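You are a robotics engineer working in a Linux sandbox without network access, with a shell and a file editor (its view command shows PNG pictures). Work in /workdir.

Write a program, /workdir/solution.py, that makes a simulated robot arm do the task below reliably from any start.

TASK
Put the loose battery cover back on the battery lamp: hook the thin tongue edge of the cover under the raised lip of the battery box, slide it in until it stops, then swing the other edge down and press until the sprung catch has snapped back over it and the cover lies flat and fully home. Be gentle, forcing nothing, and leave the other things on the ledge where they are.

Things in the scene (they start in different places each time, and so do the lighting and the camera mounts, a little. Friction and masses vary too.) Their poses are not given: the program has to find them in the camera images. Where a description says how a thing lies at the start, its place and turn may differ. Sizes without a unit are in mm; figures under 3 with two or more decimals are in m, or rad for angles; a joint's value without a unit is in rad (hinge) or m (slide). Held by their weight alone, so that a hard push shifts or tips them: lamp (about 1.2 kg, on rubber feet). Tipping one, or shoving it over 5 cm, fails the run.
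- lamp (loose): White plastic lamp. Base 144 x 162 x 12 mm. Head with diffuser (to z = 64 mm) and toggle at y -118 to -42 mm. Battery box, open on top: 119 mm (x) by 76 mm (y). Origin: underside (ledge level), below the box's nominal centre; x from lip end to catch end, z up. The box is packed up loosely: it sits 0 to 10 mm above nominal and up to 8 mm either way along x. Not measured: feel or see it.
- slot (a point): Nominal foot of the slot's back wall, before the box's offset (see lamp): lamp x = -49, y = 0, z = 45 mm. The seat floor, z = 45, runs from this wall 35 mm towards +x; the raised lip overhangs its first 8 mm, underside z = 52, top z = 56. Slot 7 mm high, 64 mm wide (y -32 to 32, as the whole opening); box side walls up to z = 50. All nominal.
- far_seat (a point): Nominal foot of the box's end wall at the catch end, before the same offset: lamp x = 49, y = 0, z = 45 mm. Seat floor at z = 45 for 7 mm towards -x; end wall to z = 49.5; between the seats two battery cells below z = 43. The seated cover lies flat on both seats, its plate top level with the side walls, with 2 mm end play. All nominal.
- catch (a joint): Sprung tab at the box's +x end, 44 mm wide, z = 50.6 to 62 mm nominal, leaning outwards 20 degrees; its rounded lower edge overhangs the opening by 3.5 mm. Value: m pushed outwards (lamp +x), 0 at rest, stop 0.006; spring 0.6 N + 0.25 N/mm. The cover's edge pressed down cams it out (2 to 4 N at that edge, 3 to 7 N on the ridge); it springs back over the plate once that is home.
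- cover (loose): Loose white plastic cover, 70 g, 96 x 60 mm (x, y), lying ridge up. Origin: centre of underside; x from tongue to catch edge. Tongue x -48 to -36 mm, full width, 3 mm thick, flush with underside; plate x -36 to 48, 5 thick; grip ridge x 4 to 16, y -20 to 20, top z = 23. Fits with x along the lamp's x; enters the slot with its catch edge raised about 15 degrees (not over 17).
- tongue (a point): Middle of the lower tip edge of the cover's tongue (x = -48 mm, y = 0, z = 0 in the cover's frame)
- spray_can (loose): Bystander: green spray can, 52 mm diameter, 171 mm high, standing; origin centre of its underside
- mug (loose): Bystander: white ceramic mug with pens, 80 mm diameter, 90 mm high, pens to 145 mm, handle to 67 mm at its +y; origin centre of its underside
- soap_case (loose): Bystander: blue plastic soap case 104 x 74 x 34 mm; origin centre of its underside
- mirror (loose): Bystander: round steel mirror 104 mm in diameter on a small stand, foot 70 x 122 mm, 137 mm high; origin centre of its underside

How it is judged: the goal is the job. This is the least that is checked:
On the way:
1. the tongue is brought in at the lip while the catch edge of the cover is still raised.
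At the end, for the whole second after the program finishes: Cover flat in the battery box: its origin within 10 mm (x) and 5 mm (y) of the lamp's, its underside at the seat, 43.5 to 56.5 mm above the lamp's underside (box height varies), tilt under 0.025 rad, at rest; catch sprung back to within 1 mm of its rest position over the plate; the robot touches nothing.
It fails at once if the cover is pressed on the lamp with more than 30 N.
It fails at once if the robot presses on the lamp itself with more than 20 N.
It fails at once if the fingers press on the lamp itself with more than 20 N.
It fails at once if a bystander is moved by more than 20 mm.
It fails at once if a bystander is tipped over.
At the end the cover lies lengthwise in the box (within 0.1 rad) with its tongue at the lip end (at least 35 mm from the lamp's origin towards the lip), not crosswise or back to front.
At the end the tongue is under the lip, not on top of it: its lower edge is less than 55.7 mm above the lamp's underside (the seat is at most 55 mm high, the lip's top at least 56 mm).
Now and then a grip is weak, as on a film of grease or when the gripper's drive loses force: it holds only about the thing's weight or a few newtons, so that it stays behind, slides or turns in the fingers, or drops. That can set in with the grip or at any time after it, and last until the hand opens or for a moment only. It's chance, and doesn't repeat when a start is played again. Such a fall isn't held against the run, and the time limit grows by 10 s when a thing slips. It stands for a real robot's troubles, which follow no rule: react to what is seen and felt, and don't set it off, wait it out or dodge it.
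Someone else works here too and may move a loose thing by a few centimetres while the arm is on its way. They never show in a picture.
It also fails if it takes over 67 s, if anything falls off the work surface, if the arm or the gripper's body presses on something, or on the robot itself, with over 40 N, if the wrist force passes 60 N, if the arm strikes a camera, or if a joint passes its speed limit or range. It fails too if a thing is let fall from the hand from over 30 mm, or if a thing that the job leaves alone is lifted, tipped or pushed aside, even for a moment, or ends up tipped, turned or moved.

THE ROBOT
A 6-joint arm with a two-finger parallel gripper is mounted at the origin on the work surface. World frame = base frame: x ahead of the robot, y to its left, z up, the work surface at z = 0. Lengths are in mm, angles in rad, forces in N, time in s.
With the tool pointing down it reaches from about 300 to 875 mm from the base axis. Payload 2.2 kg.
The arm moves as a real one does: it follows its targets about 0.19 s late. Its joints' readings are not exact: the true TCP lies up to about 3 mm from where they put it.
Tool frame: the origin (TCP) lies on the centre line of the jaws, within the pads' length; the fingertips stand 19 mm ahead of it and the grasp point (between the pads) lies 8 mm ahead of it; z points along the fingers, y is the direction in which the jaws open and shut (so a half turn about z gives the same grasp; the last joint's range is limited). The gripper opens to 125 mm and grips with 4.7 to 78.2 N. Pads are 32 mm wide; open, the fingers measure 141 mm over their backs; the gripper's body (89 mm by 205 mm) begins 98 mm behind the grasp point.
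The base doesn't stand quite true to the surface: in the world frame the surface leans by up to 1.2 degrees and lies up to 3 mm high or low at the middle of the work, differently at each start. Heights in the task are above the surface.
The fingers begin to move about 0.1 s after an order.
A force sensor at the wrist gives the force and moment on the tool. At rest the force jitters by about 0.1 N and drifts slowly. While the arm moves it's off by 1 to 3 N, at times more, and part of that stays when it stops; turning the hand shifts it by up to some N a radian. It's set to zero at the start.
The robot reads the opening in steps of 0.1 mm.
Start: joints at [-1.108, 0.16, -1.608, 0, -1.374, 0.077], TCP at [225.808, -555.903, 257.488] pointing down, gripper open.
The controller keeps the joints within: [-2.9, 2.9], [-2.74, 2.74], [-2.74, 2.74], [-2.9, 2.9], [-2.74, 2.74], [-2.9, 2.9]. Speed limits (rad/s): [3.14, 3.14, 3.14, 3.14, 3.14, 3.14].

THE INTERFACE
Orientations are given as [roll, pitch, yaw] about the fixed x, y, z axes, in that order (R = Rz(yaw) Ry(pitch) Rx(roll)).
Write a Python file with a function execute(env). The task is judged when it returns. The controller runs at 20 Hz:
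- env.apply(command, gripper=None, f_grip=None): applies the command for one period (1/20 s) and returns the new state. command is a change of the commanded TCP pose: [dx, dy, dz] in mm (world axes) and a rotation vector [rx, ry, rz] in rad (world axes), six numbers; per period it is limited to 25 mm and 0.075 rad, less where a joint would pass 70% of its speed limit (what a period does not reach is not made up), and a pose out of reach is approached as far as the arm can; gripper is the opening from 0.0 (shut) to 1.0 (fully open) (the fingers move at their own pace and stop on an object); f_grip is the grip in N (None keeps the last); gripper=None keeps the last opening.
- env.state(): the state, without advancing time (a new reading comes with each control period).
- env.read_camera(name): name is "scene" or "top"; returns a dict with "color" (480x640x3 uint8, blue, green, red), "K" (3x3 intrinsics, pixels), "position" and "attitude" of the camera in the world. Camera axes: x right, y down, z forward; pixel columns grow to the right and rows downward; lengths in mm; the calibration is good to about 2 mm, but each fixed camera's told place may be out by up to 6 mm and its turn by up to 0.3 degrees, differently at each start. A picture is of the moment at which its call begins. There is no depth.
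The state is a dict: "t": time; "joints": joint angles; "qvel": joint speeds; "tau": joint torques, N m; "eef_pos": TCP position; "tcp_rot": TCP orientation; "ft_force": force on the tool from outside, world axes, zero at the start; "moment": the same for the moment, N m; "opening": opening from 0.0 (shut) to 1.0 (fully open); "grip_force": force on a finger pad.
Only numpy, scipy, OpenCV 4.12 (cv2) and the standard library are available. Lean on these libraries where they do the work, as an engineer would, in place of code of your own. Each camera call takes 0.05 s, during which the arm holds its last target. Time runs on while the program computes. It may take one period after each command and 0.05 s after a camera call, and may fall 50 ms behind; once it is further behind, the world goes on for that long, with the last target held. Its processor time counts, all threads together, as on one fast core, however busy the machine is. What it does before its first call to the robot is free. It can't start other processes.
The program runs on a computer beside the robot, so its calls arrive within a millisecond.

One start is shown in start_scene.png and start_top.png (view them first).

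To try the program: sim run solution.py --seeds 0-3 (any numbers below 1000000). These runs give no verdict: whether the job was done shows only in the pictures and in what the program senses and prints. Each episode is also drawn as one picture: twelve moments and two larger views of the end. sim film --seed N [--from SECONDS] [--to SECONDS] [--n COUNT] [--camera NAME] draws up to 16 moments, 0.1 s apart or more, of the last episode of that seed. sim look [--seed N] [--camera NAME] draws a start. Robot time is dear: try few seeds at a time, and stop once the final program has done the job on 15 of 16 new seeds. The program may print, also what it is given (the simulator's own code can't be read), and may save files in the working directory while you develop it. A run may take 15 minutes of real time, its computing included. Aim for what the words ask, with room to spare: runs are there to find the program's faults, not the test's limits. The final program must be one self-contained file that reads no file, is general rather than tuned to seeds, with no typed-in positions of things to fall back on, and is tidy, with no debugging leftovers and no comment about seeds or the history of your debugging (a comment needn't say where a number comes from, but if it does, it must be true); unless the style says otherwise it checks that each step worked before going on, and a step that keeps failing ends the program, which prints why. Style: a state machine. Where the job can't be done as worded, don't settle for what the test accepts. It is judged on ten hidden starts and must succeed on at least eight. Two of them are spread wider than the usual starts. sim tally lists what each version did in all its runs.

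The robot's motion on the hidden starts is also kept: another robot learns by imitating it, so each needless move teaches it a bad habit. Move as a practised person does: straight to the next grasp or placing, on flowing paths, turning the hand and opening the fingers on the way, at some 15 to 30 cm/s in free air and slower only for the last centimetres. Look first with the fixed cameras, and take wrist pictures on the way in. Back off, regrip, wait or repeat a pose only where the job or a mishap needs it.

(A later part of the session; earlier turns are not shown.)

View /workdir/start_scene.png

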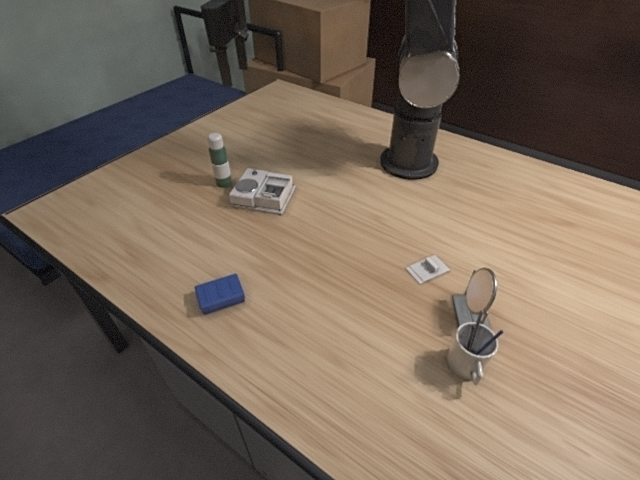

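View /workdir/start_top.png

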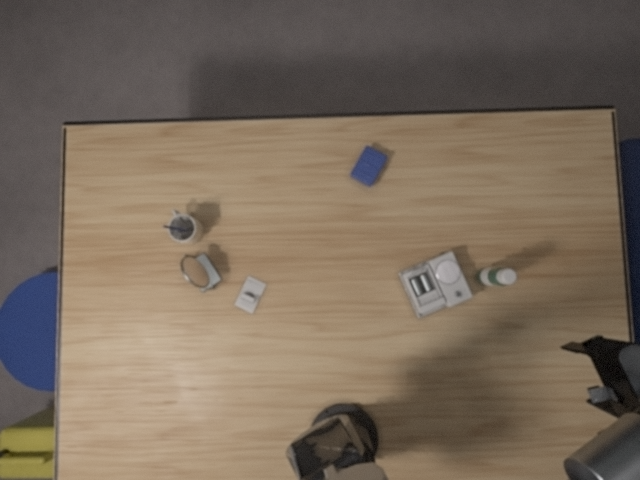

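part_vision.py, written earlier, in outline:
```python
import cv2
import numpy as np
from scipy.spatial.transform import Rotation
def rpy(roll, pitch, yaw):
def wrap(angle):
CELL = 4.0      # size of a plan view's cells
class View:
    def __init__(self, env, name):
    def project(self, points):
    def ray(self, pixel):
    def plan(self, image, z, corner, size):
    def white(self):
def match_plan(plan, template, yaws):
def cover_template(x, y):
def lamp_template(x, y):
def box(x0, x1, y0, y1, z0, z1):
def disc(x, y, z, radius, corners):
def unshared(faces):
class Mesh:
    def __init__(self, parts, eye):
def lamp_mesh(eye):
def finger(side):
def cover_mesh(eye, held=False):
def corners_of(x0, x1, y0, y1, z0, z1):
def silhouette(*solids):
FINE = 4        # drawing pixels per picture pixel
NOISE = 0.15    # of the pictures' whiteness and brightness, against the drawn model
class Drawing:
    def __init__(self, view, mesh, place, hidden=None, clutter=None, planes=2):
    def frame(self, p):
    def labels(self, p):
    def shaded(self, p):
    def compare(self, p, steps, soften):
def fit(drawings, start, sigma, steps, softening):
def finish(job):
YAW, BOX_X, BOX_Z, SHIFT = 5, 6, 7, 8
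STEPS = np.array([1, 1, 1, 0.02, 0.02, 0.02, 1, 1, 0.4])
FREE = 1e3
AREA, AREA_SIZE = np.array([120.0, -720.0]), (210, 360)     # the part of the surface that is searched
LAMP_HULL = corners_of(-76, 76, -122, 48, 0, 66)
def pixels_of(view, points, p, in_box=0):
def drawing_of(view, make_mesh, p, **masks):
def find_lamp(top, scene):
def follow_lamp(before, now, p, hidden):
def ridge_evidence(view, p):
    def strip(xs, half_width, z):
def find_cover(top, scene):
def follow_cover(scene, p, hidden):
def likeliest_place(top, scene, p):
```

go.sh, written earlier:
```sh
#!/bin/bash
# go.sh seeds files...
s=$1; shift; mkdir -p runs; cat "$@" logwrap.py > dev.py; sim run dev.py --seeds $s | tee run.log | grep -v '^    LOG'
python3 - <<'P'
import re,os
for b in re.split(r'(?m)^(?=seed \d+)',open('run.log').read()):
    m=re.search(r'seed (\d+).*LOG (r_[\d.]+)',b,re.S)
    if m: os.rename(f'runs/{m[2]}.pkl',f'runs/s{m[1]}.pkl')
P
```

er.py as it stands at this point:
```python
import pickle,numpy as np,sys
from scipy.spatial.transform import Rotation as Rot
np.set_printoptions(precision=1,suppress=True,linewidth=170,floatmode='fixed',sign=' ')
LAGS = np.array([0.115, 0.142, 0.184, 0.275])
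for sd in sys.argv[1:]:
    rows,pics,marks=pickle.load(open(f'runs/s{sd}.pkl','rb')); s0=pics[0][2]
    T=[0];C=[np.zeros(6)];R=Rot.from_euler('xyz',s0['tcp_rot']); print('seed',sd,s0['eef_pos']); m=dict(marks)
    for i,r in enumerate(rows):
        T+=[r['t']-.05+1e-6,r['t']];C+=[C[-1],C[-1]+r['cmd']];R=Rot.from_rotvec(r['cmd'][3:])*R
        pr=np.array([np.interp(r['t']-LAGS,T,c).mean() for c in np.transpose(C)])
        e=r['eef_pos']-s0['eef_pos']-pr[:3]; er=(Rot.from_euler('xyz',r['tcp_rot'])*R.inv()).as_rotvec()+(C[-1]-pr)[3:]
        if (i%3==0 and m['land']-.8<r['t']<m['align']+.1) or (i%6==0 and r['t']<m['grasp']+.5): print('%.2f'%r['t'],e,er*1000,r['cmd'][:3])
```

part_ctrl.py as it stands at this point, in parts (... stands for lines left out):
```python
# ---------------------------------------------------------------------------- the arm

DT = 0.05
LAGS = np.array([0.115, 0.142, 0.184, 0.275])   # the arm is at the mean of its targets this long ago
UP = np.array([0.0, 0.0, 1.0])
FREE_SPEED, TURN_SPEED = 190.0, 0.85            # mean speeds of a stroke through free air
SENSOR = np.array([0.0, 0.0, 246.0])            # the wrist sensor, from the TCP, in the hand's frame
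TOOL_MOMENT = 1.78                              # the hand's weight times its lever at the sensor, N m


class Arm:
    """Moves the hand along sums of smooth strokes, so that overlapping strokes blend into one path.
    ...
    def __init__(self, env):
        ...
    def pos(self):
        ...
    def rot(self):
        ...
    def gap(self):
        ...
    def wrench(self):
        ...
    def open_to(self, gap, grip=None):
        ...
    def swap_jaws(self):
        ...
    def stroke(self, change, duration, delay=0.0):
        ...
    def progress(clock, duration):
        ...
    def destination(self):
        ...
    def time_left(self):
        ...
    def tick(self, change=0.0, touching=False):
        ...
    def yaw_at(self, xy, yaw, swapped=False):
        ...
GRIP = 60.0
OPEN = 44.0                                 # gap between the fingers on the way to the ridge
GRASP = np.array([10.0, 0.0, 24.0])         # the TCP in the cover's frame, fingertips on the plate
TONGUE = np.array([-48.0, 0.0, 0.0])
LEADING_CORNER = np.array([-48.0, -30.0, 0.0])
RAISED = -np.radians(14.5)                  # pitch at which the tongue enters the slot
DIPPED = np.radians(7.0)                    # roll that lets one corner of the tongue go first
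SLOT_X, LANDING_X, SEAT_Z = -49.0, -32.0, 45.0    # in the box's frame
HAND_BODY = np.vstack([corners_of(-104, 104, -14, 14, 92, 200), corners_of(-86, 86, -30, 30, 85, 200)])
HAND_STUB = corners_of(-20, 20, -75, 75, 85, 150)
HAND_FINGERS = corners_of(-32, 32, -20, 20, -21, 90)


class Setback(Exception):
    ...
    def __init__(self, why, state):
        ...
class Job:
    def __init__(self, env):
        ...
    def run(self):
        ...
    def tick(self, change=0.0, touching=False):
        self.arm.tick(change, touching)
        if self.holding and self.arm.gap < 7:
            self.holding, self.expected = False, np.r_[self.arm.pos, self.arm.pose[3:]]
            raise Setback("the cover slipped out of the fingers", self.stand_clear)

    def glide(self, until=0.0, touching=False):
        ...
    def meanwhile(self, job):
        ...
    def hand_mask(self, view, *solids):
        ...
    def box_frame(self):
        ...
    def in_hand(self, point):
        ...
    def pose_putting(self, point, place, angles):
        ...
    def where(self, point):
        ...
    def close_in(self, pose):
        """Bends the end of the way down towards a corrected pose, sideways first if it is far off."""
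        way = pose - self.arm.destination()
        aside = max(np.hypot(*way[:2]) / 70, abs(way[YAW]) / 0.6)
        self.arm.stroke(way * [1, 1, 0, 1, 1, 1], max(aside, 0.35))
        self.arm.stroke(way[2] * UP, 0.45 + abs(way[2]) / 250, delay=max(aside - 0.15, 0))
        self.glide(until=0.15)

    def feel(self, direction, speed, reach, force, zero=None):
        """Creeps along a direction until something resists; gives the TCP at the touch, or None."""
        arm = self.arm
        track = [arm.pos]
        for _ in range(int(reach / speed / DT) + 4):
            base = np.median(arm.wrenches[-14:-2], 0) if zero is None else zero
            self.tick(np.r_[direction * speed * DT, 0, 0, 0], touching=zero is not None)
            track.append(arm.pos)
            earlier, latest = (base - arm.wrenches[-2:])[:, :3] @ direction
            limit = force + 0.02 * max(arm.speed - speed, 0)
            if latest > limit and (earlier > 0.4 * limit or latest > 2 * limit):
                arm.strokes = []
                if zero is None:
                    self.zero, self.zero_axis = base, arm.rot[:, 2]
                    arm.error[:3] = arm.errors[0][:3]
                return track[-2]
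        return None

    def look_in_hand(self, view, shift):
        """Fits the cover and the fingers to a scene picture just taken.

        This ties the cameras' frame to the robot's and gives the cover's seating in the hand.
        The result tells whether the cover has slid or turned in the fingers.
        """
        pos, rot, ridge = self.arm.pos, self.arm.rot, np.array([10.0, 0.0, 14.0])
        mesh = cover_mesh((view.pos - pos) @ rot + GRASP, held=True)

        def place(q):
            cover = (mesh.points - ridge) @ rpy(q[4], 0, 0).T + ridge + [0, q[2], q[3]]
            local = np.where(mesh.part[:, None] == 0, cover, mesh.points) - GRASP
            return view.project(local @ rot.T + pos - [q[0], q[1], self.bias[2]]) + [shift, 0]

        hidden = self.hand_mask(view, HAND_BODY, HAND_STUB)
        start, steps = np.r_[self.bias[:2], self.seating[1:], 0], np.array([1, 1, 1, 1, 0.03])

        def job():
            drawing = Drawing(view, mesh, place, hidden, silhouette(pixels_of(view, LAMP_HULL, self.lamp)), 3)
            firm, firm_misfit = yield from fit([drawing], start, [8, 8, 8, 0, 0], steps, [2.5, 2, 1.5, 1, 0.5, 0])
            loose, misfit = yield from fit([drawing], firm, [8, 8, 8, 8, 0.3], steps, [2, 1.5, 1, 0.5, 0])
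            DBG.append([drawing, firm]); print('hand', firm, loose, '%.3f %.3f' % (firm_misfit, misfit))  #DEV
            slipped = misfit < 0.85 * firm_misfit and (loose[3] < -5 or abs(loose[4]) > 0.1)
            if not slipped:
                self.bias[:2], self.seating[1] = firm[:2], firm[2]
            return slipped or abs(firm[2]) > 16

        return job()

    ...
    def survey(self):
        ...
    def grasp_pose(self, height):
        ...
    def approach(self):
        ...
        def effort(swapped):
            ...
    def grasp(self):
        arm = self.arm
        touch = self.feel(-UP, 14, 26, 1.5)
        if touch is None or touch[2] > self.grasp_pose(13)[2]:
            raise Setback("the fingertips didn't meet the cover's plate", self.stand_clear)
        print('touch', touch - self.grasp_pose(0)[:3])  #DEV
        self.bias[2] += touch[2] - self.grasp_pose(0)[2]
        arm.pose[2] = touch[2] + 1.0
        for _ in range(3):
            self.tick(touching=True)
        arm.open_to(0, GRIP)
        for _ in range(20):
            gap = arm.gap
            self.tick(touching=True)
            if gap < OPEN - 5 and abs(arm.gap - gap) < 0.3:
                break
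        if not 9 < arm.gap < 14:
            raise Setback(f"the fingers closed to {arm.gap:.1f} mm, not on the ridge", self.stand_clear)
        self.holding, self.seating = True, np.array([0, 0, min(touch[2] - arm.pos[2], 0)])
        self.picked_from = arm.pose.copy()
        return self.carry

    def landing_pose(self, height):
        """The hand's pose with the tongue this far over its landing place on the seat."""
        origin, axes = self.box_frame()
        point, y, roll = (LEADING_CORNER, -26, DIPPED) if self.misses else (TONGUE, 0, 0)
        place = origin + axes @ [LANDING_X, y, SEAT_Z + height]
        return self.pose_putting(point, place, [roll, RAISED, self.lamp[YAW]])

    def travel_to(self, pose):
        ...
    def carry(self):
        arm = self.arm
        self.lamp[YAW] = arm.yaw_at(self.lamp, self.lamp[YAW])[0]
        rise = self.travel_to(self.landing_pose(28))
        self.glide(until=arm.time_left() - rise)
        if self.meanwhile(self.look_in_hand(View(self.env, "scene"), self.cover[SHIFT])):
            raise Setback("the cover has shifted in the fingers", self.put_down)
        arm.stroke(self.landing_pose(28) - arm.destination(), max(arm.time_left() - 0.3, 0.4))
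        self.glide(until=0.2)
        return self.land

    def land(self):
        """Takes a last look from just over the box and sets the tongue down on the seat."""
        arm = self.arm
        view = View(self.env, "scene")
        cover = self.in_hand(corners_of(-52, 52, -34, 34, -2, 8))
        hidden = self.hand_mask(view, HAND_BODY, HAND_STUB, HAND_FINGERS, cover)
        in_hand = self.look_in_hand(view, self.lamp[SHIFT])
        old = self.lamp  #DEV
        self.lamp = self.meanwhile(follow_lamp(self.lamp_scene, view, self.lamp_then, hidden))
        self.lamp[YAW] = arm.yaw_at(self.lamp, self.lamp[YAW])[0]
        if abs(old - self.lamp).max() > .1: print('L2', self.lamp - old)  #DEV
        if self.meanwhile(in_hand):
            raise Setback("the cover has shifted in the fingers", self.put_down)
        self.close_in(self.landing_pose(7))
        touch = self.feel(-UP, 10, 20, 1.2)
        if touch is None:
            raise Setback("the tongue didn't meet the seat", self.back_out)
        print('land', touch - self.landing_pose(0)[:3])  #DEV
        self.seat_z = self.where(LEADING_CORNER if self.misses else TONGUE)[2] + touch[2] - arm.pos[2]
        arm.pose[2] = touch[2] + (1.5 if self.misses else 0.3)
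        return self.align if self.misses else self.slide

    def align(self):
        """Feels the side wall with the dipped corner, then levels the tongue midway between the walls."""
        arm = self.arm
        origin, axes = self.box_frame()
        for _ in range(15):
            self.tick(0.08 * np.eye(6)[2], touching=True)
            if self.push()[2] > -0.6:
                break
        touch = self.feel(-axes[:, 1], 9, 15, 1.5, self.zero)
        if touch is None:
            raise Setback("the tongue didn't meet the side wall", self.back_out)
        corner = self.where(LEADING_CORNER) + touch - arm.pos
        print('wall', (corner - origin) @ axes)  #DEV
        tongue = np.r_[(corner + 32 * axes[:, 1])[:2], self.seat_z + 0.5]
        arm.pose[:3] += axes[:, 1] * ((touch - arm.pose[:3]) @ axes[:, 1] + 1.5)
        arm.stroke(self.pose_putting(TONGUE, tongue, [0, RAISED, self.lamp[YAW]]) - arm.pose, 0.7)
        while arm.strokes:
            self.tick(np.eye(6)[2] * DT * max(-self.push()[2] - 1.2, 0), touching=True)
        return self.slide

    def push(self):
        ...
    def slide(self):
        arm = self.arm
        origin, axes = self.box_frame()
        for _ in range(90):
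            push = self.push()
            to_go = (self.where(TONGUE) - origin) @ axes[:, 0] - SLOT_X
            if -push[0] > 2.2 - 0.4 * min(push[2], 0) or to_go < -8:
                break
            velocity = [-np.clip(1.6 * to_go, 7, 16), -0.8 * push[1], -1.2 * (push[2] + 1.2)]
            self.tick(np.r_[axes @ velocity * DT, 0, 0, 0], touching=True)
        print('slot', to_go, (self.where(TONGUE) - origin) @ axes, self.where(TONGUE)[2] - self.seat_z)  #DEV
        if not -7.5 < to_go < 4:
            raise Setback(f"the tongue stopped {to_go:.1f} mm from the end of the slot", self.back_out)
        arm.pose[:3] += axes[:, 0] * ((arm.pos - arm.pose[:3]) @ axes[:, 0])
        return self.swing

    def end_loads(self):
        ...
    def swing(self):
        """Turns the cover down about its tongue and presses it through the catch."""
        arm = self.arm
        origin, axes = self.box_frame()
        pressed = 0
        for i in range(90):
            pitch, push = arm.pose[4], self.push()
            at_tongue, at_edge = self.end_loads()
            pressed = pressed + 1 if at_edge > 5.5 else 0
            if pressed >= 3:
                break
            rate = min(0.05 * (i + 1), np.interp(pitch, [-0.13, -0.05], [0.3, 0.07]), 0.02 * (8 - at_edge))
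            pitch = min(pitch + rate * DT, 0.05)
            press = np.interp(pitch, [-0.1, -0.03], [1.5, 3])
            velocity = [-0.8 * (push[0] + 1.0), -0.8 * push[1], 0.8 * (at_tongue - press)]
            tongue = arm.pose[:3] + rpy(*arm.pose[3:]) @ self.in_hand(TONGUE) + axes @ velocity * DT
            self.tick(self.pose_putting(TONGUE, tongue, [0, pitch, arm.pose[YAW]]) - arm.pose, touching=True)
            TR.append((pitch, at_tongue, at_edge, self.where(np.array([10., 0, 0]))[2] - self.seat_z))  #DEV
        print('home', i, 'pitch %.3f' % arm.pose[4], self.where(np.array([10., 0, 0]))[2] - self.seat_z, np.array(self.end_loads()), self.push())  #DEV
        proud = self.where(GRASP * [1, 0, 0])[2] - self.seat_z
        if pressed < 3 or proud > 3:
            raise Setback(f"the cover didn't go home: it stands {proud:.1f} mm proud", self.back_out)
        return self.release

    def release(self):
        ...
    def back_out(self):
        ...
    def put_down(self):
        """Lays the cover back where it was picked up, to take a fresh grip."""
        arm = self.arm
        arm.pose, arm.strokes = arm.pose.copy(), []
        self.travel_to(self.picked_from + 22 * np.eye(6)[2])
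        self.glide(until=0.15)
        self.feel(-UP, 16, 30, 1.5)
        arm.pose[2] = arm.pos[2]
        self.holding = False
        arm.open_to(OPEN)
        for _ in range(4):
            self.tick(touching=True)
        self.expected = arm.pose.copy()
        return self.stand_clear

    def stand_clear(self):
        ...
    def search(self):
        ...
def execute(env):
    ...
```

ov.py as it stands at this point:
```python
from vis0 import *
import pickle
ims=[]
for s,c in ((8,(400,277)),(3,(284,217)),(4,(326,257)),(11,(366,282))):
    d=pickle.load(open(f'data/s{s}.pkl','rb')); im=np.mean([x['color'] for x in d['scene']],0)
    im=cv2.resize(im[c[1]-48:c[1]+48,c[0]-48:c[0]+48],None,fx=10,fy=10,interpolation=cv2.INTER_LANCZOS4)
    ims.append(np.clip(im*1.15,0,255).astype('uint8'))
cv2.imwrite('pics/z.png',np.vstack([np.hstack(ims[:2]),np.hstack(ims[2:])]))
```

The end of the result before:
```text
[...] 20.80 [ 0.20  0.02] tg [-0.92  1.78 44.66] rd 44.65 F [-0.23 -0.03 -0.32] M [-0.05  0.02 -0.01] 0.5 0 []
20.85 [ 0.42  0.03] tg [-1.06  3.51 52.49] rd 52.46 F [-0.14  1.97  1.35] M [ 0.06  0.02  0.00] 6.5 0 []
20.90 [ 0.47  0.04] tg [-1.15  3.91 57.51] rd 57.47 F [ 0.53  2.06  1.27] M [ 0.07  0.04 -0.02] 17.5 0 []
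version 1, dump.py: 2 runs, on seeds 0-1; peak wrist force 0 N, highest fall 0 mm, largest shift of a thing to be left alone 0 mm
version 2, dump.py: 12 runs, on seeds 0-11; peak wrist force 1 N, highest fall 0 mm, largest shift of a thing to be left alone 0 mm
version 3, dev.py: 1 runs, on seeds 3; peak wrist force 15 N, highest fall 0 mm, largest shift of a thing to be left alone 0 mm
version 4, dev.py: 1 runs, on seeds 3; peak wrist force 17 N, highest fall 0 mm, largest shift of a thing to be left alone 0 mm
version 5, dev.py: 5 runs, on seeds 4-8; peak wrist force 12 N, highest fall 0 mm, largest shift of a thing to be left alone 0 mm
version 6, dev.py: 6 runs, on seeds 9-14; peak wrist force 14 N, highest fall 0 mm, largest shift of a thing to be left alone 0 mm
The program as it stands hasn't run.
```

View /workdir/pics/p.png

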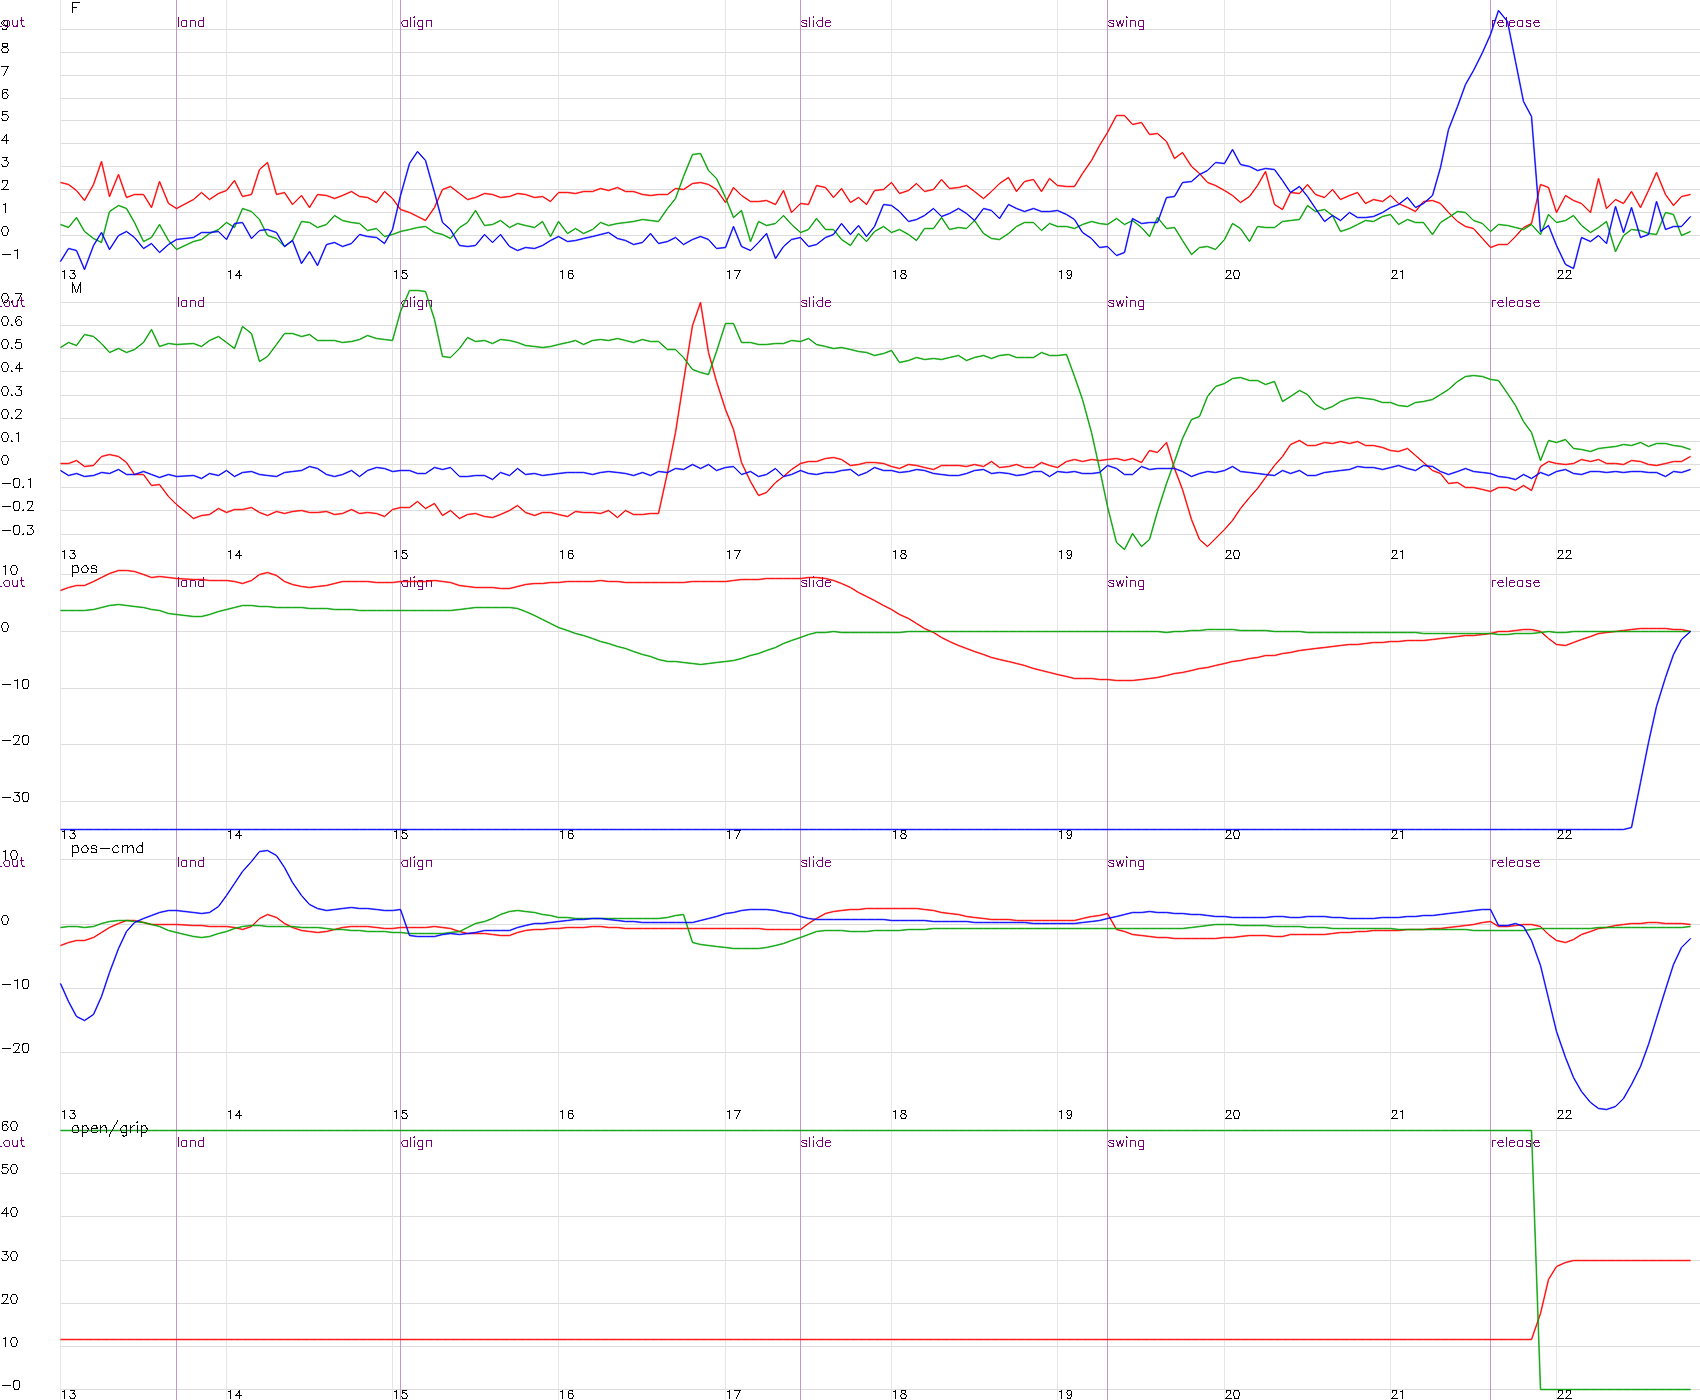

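```bash
cd /workdir; python3 - <<'E'
import pickle,numpy as np
for sd,tm,c in ((3,3.1,(594,85)),(8,2.2,(535,-262)),(9,3.9,(652,91)),(13,3.8,(593,222))):
    rows,pics,marks=pickle.load(open(f'runs/s{sd}.pkl','rb')); r=min(rows,key=lambda r:abs(r['t']-tm))
    print(sd,tm,'look',pics[2][2]['t'],pics[2][2]['eef_pos'][2],'rel',(r['eef_pos']-[*c,0]).round())
s=open('part_ctrl.py').read()
s=s.replace('''        """The hand's pose with the tongue this far over its landing place on the seat."""
        origin, axes = self.box_frame()
        point, y, roll = (LEADING_CORNER, -26, DIPPED) if self.misses else (TONGUE, 0, 0)
        place = origin + axes @ [LANDING_X, y, SEAT_Z + height]
        return self.pose_putting(point, place, [roll, RAISED, self.lamp[YAW]])
''','''        """The hand's pose with the tongue's dipped corner this far over its landing place on the seat."""
        origin, axes = self.box_frame()
        place = origin + axes @ [LANDING_X, LANDING_Y + 4 * self.misses * (self.misses < 3), SEAT_Z + height]
        return self.pose_putting(LEADING_CORNER, place, [DIPPED, RAISED, self.lamp[YAW]])
'''.replace(" + 4 * self.misses * (self.misses < 3)"," + 4 * (self.misses % 2)"))
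s=s.replace("SLOT_X, LANDING_X, SEAT_Z = -49.0, -32.0, 45.0    # in the box's frame","SLOT_X, SEAT_Z = -49.0, 45.0                # in the box's frame\nLANDING_X, LANDING_Y = -31.0, -27.0         # where that corner lands, well clear of lip and side wall")
a=s.index("        self.seat_z = self.where(LEADING_CORNER if"); b=s.index("        print('wall'")
s=s[:a]+'''        self.seat_z = self.where(LEADING_CORNER)[2] + touch[2] - arm.pos[2]
        arm.pose[2] = touch[2] + 1.5
        return self.align

    def align(self):
        """Feels the side wall with the dipped corner, then levels the tongue midway between the walls."""
        arm = self.arm
        origin, axes = self.box_frame()
        for i in range(36):
            touch, load = arm.pos, max(-self.push()[2], 0)
            velocity = [0, -10, 1.5 * max(load - 0.6, 0) * (i > 4)]
            self.tick(np.r_[axes @ velocity * DT, 0, 0, 0], touching=True)
            if i > 4 and -self.push()[1] > 1.4 + 0.6 * load:
                break
        else:
            raise Setback("the tongue didn't meet the side wall", self.back_out)
        corner = self.where(LEADING_CORNER) + touch - arm.pos
'''+s[b:]
s=s.replace("tongue = np.r_[(corner + 32 * axes[:, 1])[:2], self.seat_z + 0.5]","tongue = np.r_[(corner + 32.3 * axes[:, 1])[:2], self.seat_z + 0.5]")
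# feel: only from free air now
a=s.index('    def feel(self'); b=s.index('    def look_in_hand')
s=s[:a]+'''    def feel_down(self, speed, reach, force):
        """Creeps down until something resists; gives the TCP at the touch, or None.

        The wrist sensor's reading just before the touch becomes its zero.
        """
        arm = self.arm
        for _ in range(int(reach / speed / DT) + 4):
            self.zero, self.zero_axis = np.median(arm.wrenches[-14:-2], 0), arm.rot[:, 2]
            touch = arm.pos
            self.tick(-speed * DT * RISE)
            earlier, latest = (arm.wrenches[-2:] - self.zero)[:, 2]
            limit = force + 0.02 * max(arm.speed - speed, 0)
            if latest > limit and (earlier > 0.4 * limit or latest > 2 * limit):
                arm.strokes, arm.error[:3] = [], arm.errors[0][:3]
                return touch
        return None

'''+s[b:]
s=s.replace("self.feel(-UP, 14, 26, 1.5)","self.feel_down(12, 26, 1.5)").replace("self.feel(-UP, 10, 20, 1.2)","self.feel_down(10, 20, 1.2)").replace("self.feel(-UP, 16, 30, 1.5)","self.feel_down(18, 30, 1.5)")
s=s.replace("arm.pose[2] = touch[2] + 1.0","arm.pose[2] = touch[2] + 1.6").replace("self.close_in(self.landing_pose(7))","self.close_in(self.landing_pose(8))")
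s=s.replace("np.eye(6)[2]","RISE").replace("FREE_SPEED, TURN_SPEED =","RISE = np.r_[UP, 0, 0, 0]                       # the same as a change of pose\nFREE_SPEED, TURN_SPEED =")
s=s.replace("pitch + rate * DT, 0.05)","pitch + rate * DT, 0.08)").replace("proud > 3:","proud > 2.5:")
s=s.replace("        arm.pose[:3] += axes[:, 0] * ((arm.pos","        self.seat_z = self.where(TONGUE)[2]\n        arm.pose[:3] += axes[:, 0] * ((arm.pos")
s=s.replace("def look_in_hand(self, view, shift):","def look_in_hand(self, view, shift, over_wood):")
s=s.replace("start, [8, 8, 8, 0, 0], steps","start, [8, 8, 8 * over_wood, 0, 0], steps").replace("self.cover[SHIFT])):","self.cover[SHIFT], True)):").replace("view, self.lamp[SHIFT])","view, self.lamp[SHIFT], False)")
s=s.replace("""        self.arm.tick(change, touching)
""","""        self.arm.tick(change, touching)
        if np.linalg.norm(self.arm.wrench[:3]) > 24 and np.linalg.norm(self.arm.wrenches[-2][:3]) <= 24:
            self.arm.strokes, self.arm.pose[:3] = [], self.arm.pos + 2 * UP
            raise Setback("the hand met something hard", self.put_down if self.holding else self.stand_clear)
""")
open('part_ctrl.py','w').write(s)
E
cat > part_drop.py <<'E'

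_tick=Job.tick
_PLAN={0:('land',-0.75),1:('land',0.1),2:('align',0.3),3:('land',-0.5),4:('land',0.7),5:('land',-1.0)}
def _t(self,change=0.0,touching=False):
    k=int(LOG.pics[0][1]['position'][0]*1000)%6
    name,dt=_PLAN[k]; st,t0=[m for m in LOG.marks if m[0]!='D'][-1]
    due=(st==name and dt>=0 and self.arm.state['t']>t0+dt) or (dt<0 and st=='carry' and self.arm.time_left()<0.2-dt and self.arm.state['t']>t0+.3)
    if due and self.holding and not getattr(self,'dropped',0):
        self.dropped=1; print('DROP',k,self.arm.state['t']); self.arm.open_to(26)
        for _ in range(6): self.arm.tick(0,touching)
        self.arm.state=dict(self.arm.state); self.holding,self.expected=False,np.r_[self.arm.pos,self.arm.pose[3:]]
        raise Setback('induced drop',self.stand_clear)
    _tick(self,change,touching)
Job.tick=_t
E
./go.sh 15-21 part_vision.py part_ctrl.py part_dbg.py part_drop.py | grep -v drawn
cat > dp.py <<'E'
import pickle,sys,numpy as np,cv2
from part_vision import *
class E:
    def __init__(s,r): s.r=r
    def read_camera(s,n): return s.r
out=[]
for sd in sys.argv[1:]:
  rows,pics,marks=pickle.load(open(f'runs/s{sd}.pkl','rb'))
  l=finish(find_lamp(View(E(pics[0][1]),'top'),View(E(pics[1][1]),'scene')))
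  k=[i for i,p in enumerate(pics) if p[0]=='top'][-1]; ims=[]
  for n,r,st in pics[k:k+2]:
    v=View(E(r),n); c=np.clip(v.project(l[:3]+[0,-20,50]).astype(int),60,[580,420])
    im=cv2.resize(r['color'][c[1]-55:c[1]+55,c[0]-58:c[0]+58],None,fx=4,fy=4,interpolation=cv2.INTER_CUBIC)
    cv2.putText(im,'s%s %.1f'%(sd,st['t']),(5,20),0,.6,(0,255,255)); ims.append(im)
  out.append(np.hstack(ims))
if len(out)%2: out.append(out[0]*0)
cv2.imwrite('pics/z.png',np.vstack([np.hstack(out[i:i+2]) for i in range(0,len(out),2)]))
E
python3 dp.py 15 16 17 18 19 20 21; mkdir -p drops; cp runs/s{15,16,17,18,19,20,21}.pkl drops/
```

View /workdir/pics/z.png

```text
3 3.1 look 4.1083 134.36265710148197 rel [ -92. -165.  251.]
8 2.2 look 2.525 124.05387425240644 rel [-49. -59. 192.]
9 3.9 look 4.2333 137.29513649043062 rel [-41. -52. 213.]
13 3.8 look 4.7 135.3571434077658 rel [ -75. -134.  253.]
seed 15: ran (11.47 s, 0.38 s of it while the program computed)
  peaks (forces smoothed over 0.04 s; joint_speed as a share of its limit): {'wrist_N': 11.13, 'joint_speed': 0.26}
  printed:
    L [498.5  137.    -2.78   0.03  -0.    -0.41   8.7    5.15  -0.31] 
    C [ 481.34 -210.93   -9.07    0.      0.      3.94    0.      0.      0.37] [1.45 2.85 6.77] 100
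    C2 [ 0.02  0.    0.    0.    0.   -0.    0.    0.    0.  ]
    touch [-0.03  0.1  -4.57]
    hand [-3.08 -3.66  3.32 -0.9   0.  ] [-3.42 -4.08  3.62 -0.01 -0.01] 0.217 0.224
    DROP 3 7.375
    7.7 s, carry: induced drop
    found None
    10.1 s: the cover is home.
seed 16: ran (14.12 s, 0.27 s of it while the program computed)
  peaks (forces smoothed over 0.04 s; joint_speed as a share of its limit): {'wrist_N': 7.61, 'joint_speed': 0.48}; upsets: ['cover was moved 20 mm at 3.4 s']
  printed:
    L [636.06 -98.38 -10.05   0.01  -0.    -0.14   5.41  -0.47   2.58] 
    C [612.8   85.76 -13.32   0.     0.     3.24   0.     0.     2.48] [0.3  4.11 9.95] 100
    C2 [19.83 -3.89  0.    0.    0.    0.    0.    0.    0.  ]
    touch [ 0.55 -0.29  6.06]
    hand [3.58 3.98 0.42 0.   0.  ] [ 3.6   3.96 -0.06  0.31  0.02] 0.160 0.162
    DROP 3 9.4167
    9.7 s, carry: induced drop
    found None
    12.7 s: the cover is home.
seed 17: ran (10.73 s, 0.23 s of it while the program computed)
  peaks (forces smoothed over 0.04 s; joint_speed as a share of its limit): {'wrist_N': 10.8, 'joint_speed': 0.5}
  printed:
    L [569.94 106.17  -5.31   0.01   0.    -0.12  -6.6    1.68  -4.24] 
    C [ 433.37 -119.19   -9.16    0.      0.      1.18    0.      0.     -4.28] [ 5.77 -3.16  6.82] 100
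    C2 [-0.27 -0.24  0.    0.    0.    0.    0.    0.    0.  ]
    touch [-0.31 -0.14  0.37]
    hand [ 4.87 -4.33  1.36 -0.77  0.  ] [ 4.73 -4.32  0.49  0.23  0.01] 0.275 0.279
    DROP 3 6.3833
    6.7 s, carry: induced drop
    found None
    9.3 s: the cover is home.
seed 18: ran (17.66 s, 0.21 s of it while the program computed)
  peaks (forces smoothed over 0.04 s; joint_speed as a share of its limit): {'wrist_N': 48.82, 'joint_speed': 0.37}; upsets: ['cover was moved 35 mm at 4.4 s']
  printed:
    L [618.49 -62.16  -1.07   0.03  -0.03  -0.38  -4.24   2.79   0.03] 
    C [501.02 289.71  -5.55   0.     0.    -0.83   0.     0.     0.63] [0.82 0.58 4.18] 200
    C2 [30.5  16.64  0.    0.    0.   -0.01  0.    0.    0.  ]
    touch [ 0.27 -0.26  3.83]
    hand [ 2.15 -3.61 -5.04 -0.3   0.  ] [ 0.55 -3.94 -4.64  1.33  0.03] 0.229 0.222
    DROP 3 9.9083
    10.2 s, carry: induced drop
    found [657.4   -6.87  -5.55   0.     0.    -0.88   0.     0.     0.63]
    C2 [ 2.5  -5.85  0.    0.    0.   -0.06  0.    0.    0.  ]
    11.9 s, approach: the hand met something hard
    found [657.66  -7.04  -5.55   0.     0.    -0.88   0.     0.     0.63]
    C2 [ 2.41 -5.47  0.    0.    0.   -0.05  0.    0.    0.  ]
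    14.0 s, grasp: the fingertips didn't meet the cover's plate
    14.1 s, stand_clear: the hand met something hard
    found [656.66  -5.94  -5.55   0.     0.    -0.92   0.     0.     0.63]
    C2 [ 2.2  -5.38  0.    0.    0.   -0.05  0.    0.    0.  ]
    16.3 s, grasp: the fingertips didn't meet the cover's plate
    16.4 s, stand_clear: the hand met something hard
    Stopped: the cover is not on.
seed 19: ran (19.87 s, 0.27 s of it while the program computed)
  peaks (forces smoothed over 0.04 s; joint_speed as a share of its limit): {'wrist_N': 50.61, 'joint_speed': 0.36}
  printed:
    L [507.65 -47.95   9.2    0.04  -0.01  -0.39   8.39   2.8    0.45] 
    C [603.87 221.98   8.09   0.     0.     1.14   0.     0.     0.57] [-1.67  0.36 -6.04] 100
    C2 [-0.22 -0.4   0.    0.    0.   -0.    0.    0.    0.  ]
    touch [-0.14  0.08  0.36]
    hand [-3.83 -4.51 -0.08 -0.54  0.  ] [-3.8  -5.35 -0.03 -1.24 -0.01] 0.513 0.488
    DROP 3 8.7667
    9.1 s, carry: induced drop
    found [548.06  39.65   8.09   0.     0.    -1.39   0.     0.     0.57]
    C2 [-5.69 14.63  0.    0.    0.    0.76  0.    0.    0.  ]
    13.9 s, grasp: the fingertips didn't meet the cover's plate
    13.9 s, stand_clear: the hand met something hard
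    found [534.84  59.74   8.09   0.     0.     5.72   0.     0.     0.57]
    C2 [-0.28  0.29  0.    0.    0.    0.06  0.    0.    0.  ]
    16.2 s, grasp: the fingertips didn't meet the cover's plate
    16.3 s, stand_clear: the hand met something hard
    found [526.62  62.99   8.09   0.     0.     5.74   0.     0.     0.57]
    C2 [-0.07 -0.3   0.    0.    0.    0.01  0.    0.    0.  ]
    18.6 s, grasp: the fingertips didn't meet the cover's plate
    Stopped: the cover is not on.
seed 20: stopped at 67.00 s: out of time (67.0 s, 0.23 s of it while the program computed)
  peaks (forces smoothed over 0.04 s; joint_speed as a share of its limit): {'wrist_N': 15.54, 'joint_speed': 0.23}; upsets: ['cover was moved 26 mm at 3.7 s']
  printed:
    L [ 590.51 -268.74    5.24    0.     -0.01    0.01   -0.37    3.89    0.79] 
    C [537.99 218.28  -5.4    0.     0.     1.92   0.     0.     0.9 ] [0.54 1.21 4.19] 100
    C2 [-20.79  15.21   0.     0.     0.    -0.01   0.     0.     0.  ]
    touch [-0.22  0.1  -0.57]
    hand [ 2.21  4.11 -0.69 -0.75  0.  ] [  1.48   4.3   16.25 -15.82  -0.07] 0.563 0.557
    DROP 3 9.825
    10.1 s, carry: induced drop
    found [ 594.51 -177.34   -5.4     0.      0.      0.13    0.      0.      0.9 ]
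    C2 [-0.01 -0.03  0.    0.    0.    0.    0.    0.    0.  ]
    touch [-0.08  0.11  6.61]
    hand [ 6.69 13.31  7.67  0.    0.  ] [ 7.58 14.11  7.28 -1.13 -0.04] 0.179 0.183
    hand [ 6.7  14.47  7.    0.    0.  ] [ 7.7  15.72  7.11 -1.51 -0.01] 0.229 0.219
    land [ 0.23  0.47 -8.11]
    wall [-31.26 -42.39  38.89]
    slot -8.200003278478945 [-57.2   -9.75  37.08] 0.1970567062141484
    22.3 s, slide: the tongue stopped -8.2 mm from the end of the slot
    hand [ 6.44 14.02  7.    0.    0.  ] [ 7.43 15.24  6.9  -1.75  0.01] 0.205 0.201
    land [ 0.12  0.21 -8.12]
    28.3 s, align: the tongue didn't meet the side wall
    found [ 604.33 -176.93   -5.4     0.      0.      0.13    0.      0.      0.9 ]
    C2 [-0.06 -0.09  0.    0.    0.   -0.    0.    0.    0.  ]
    touch [-0.18 -0.1  -0.58]
    hand [ 6.7  13.3  -1.94 -0.4   0.  ] [ 7.09 13.73 -2.55 -0.67 -0.04] 0.197 0.212
    hand [ 6.69 14.09 -1.94 -0.4   0.  ] [ 7.12 13.89 -3.02  2.12 -0.17] 0.233 0.249
    land [ 0.25  0.43 -8.05]
    wall [-31.17 -41.35  38.9 ]
    slot -8.065489046983629 [-57.07  -9.38  37.14] 0.19892523009829688
    45.4 s, slide: the tongue stopped -8.1 mm from the end of the slot
    hand [ 6.54 13.82 -1.94 -0.4   0.  ] [ 6.96 13.79 -3.23  0.44 -0.08] 0.208 0.210
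    land [ 0.16  0.4  -7.71]
    51.3 s, align: the tongue didn't meet the side wall
    found [ 619.79 -175.87   -5.4     0.      0.      0.11    0.      0.      0.9 ]
    C2 [-0.05  0.04  0.    0.    0.   -0.    0.    0.    0.  ]
    touch [-0.2   0.16  0.45]
    hand [ 6.78 13.21 -2.7  -0.44  0.  ] [ 7.14 13.63 -3.05  1.11 -0.18] 0.173 0.200
    hand [ 7.23 14.65 -2.7  -0.44  0.  ] [ 7.32 14.35 -3.86  2.75 -0.2 ] 0.238 0.258
    land [ 0.08 -0.03 -8.53]
    wall [-31.36 -42.36  38.44]
seed 21: ran (14.44 s, 0.29 s of it while the program computed)
  peaks (forces smoothed over 0.04 s; joint_speed as a share of its limit): {'wrist_N': 10.9, 'joint_speed': 0.26}
  printed:
    L [492.35 229.5   13.67   0.01  -0.01  -0.37   6.81   1.41  -1.23] 
    C [ 566.74 -140.93   13.34    0.      0.      3.9     0.      0.     -0.57] [ -1.9   -4.12 -10.07] 100
    C2 [-0.19 -0.23  0.    0.    0.   -0.    0.    0.    0.  ]
    touch [-0.1   0.06  0.87]
    hand [-6.31 -7.58  1.41 -0.65  0.  ] [-6.26 -7.54  1.48  0.59  0.01] 0.235 0.235
    hand [-3.86 -5.61  1.41 -0.65  0.  ] [-3.1  -5.18  2.81 -1.71  0.  ] 0.225 0.221
    land [-0.05  0.07 -1.79]
    DROP 2 10.0917
    10.4 s, align: induced drop
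    found None
    13.0 s: the cover is home.
7 run
```

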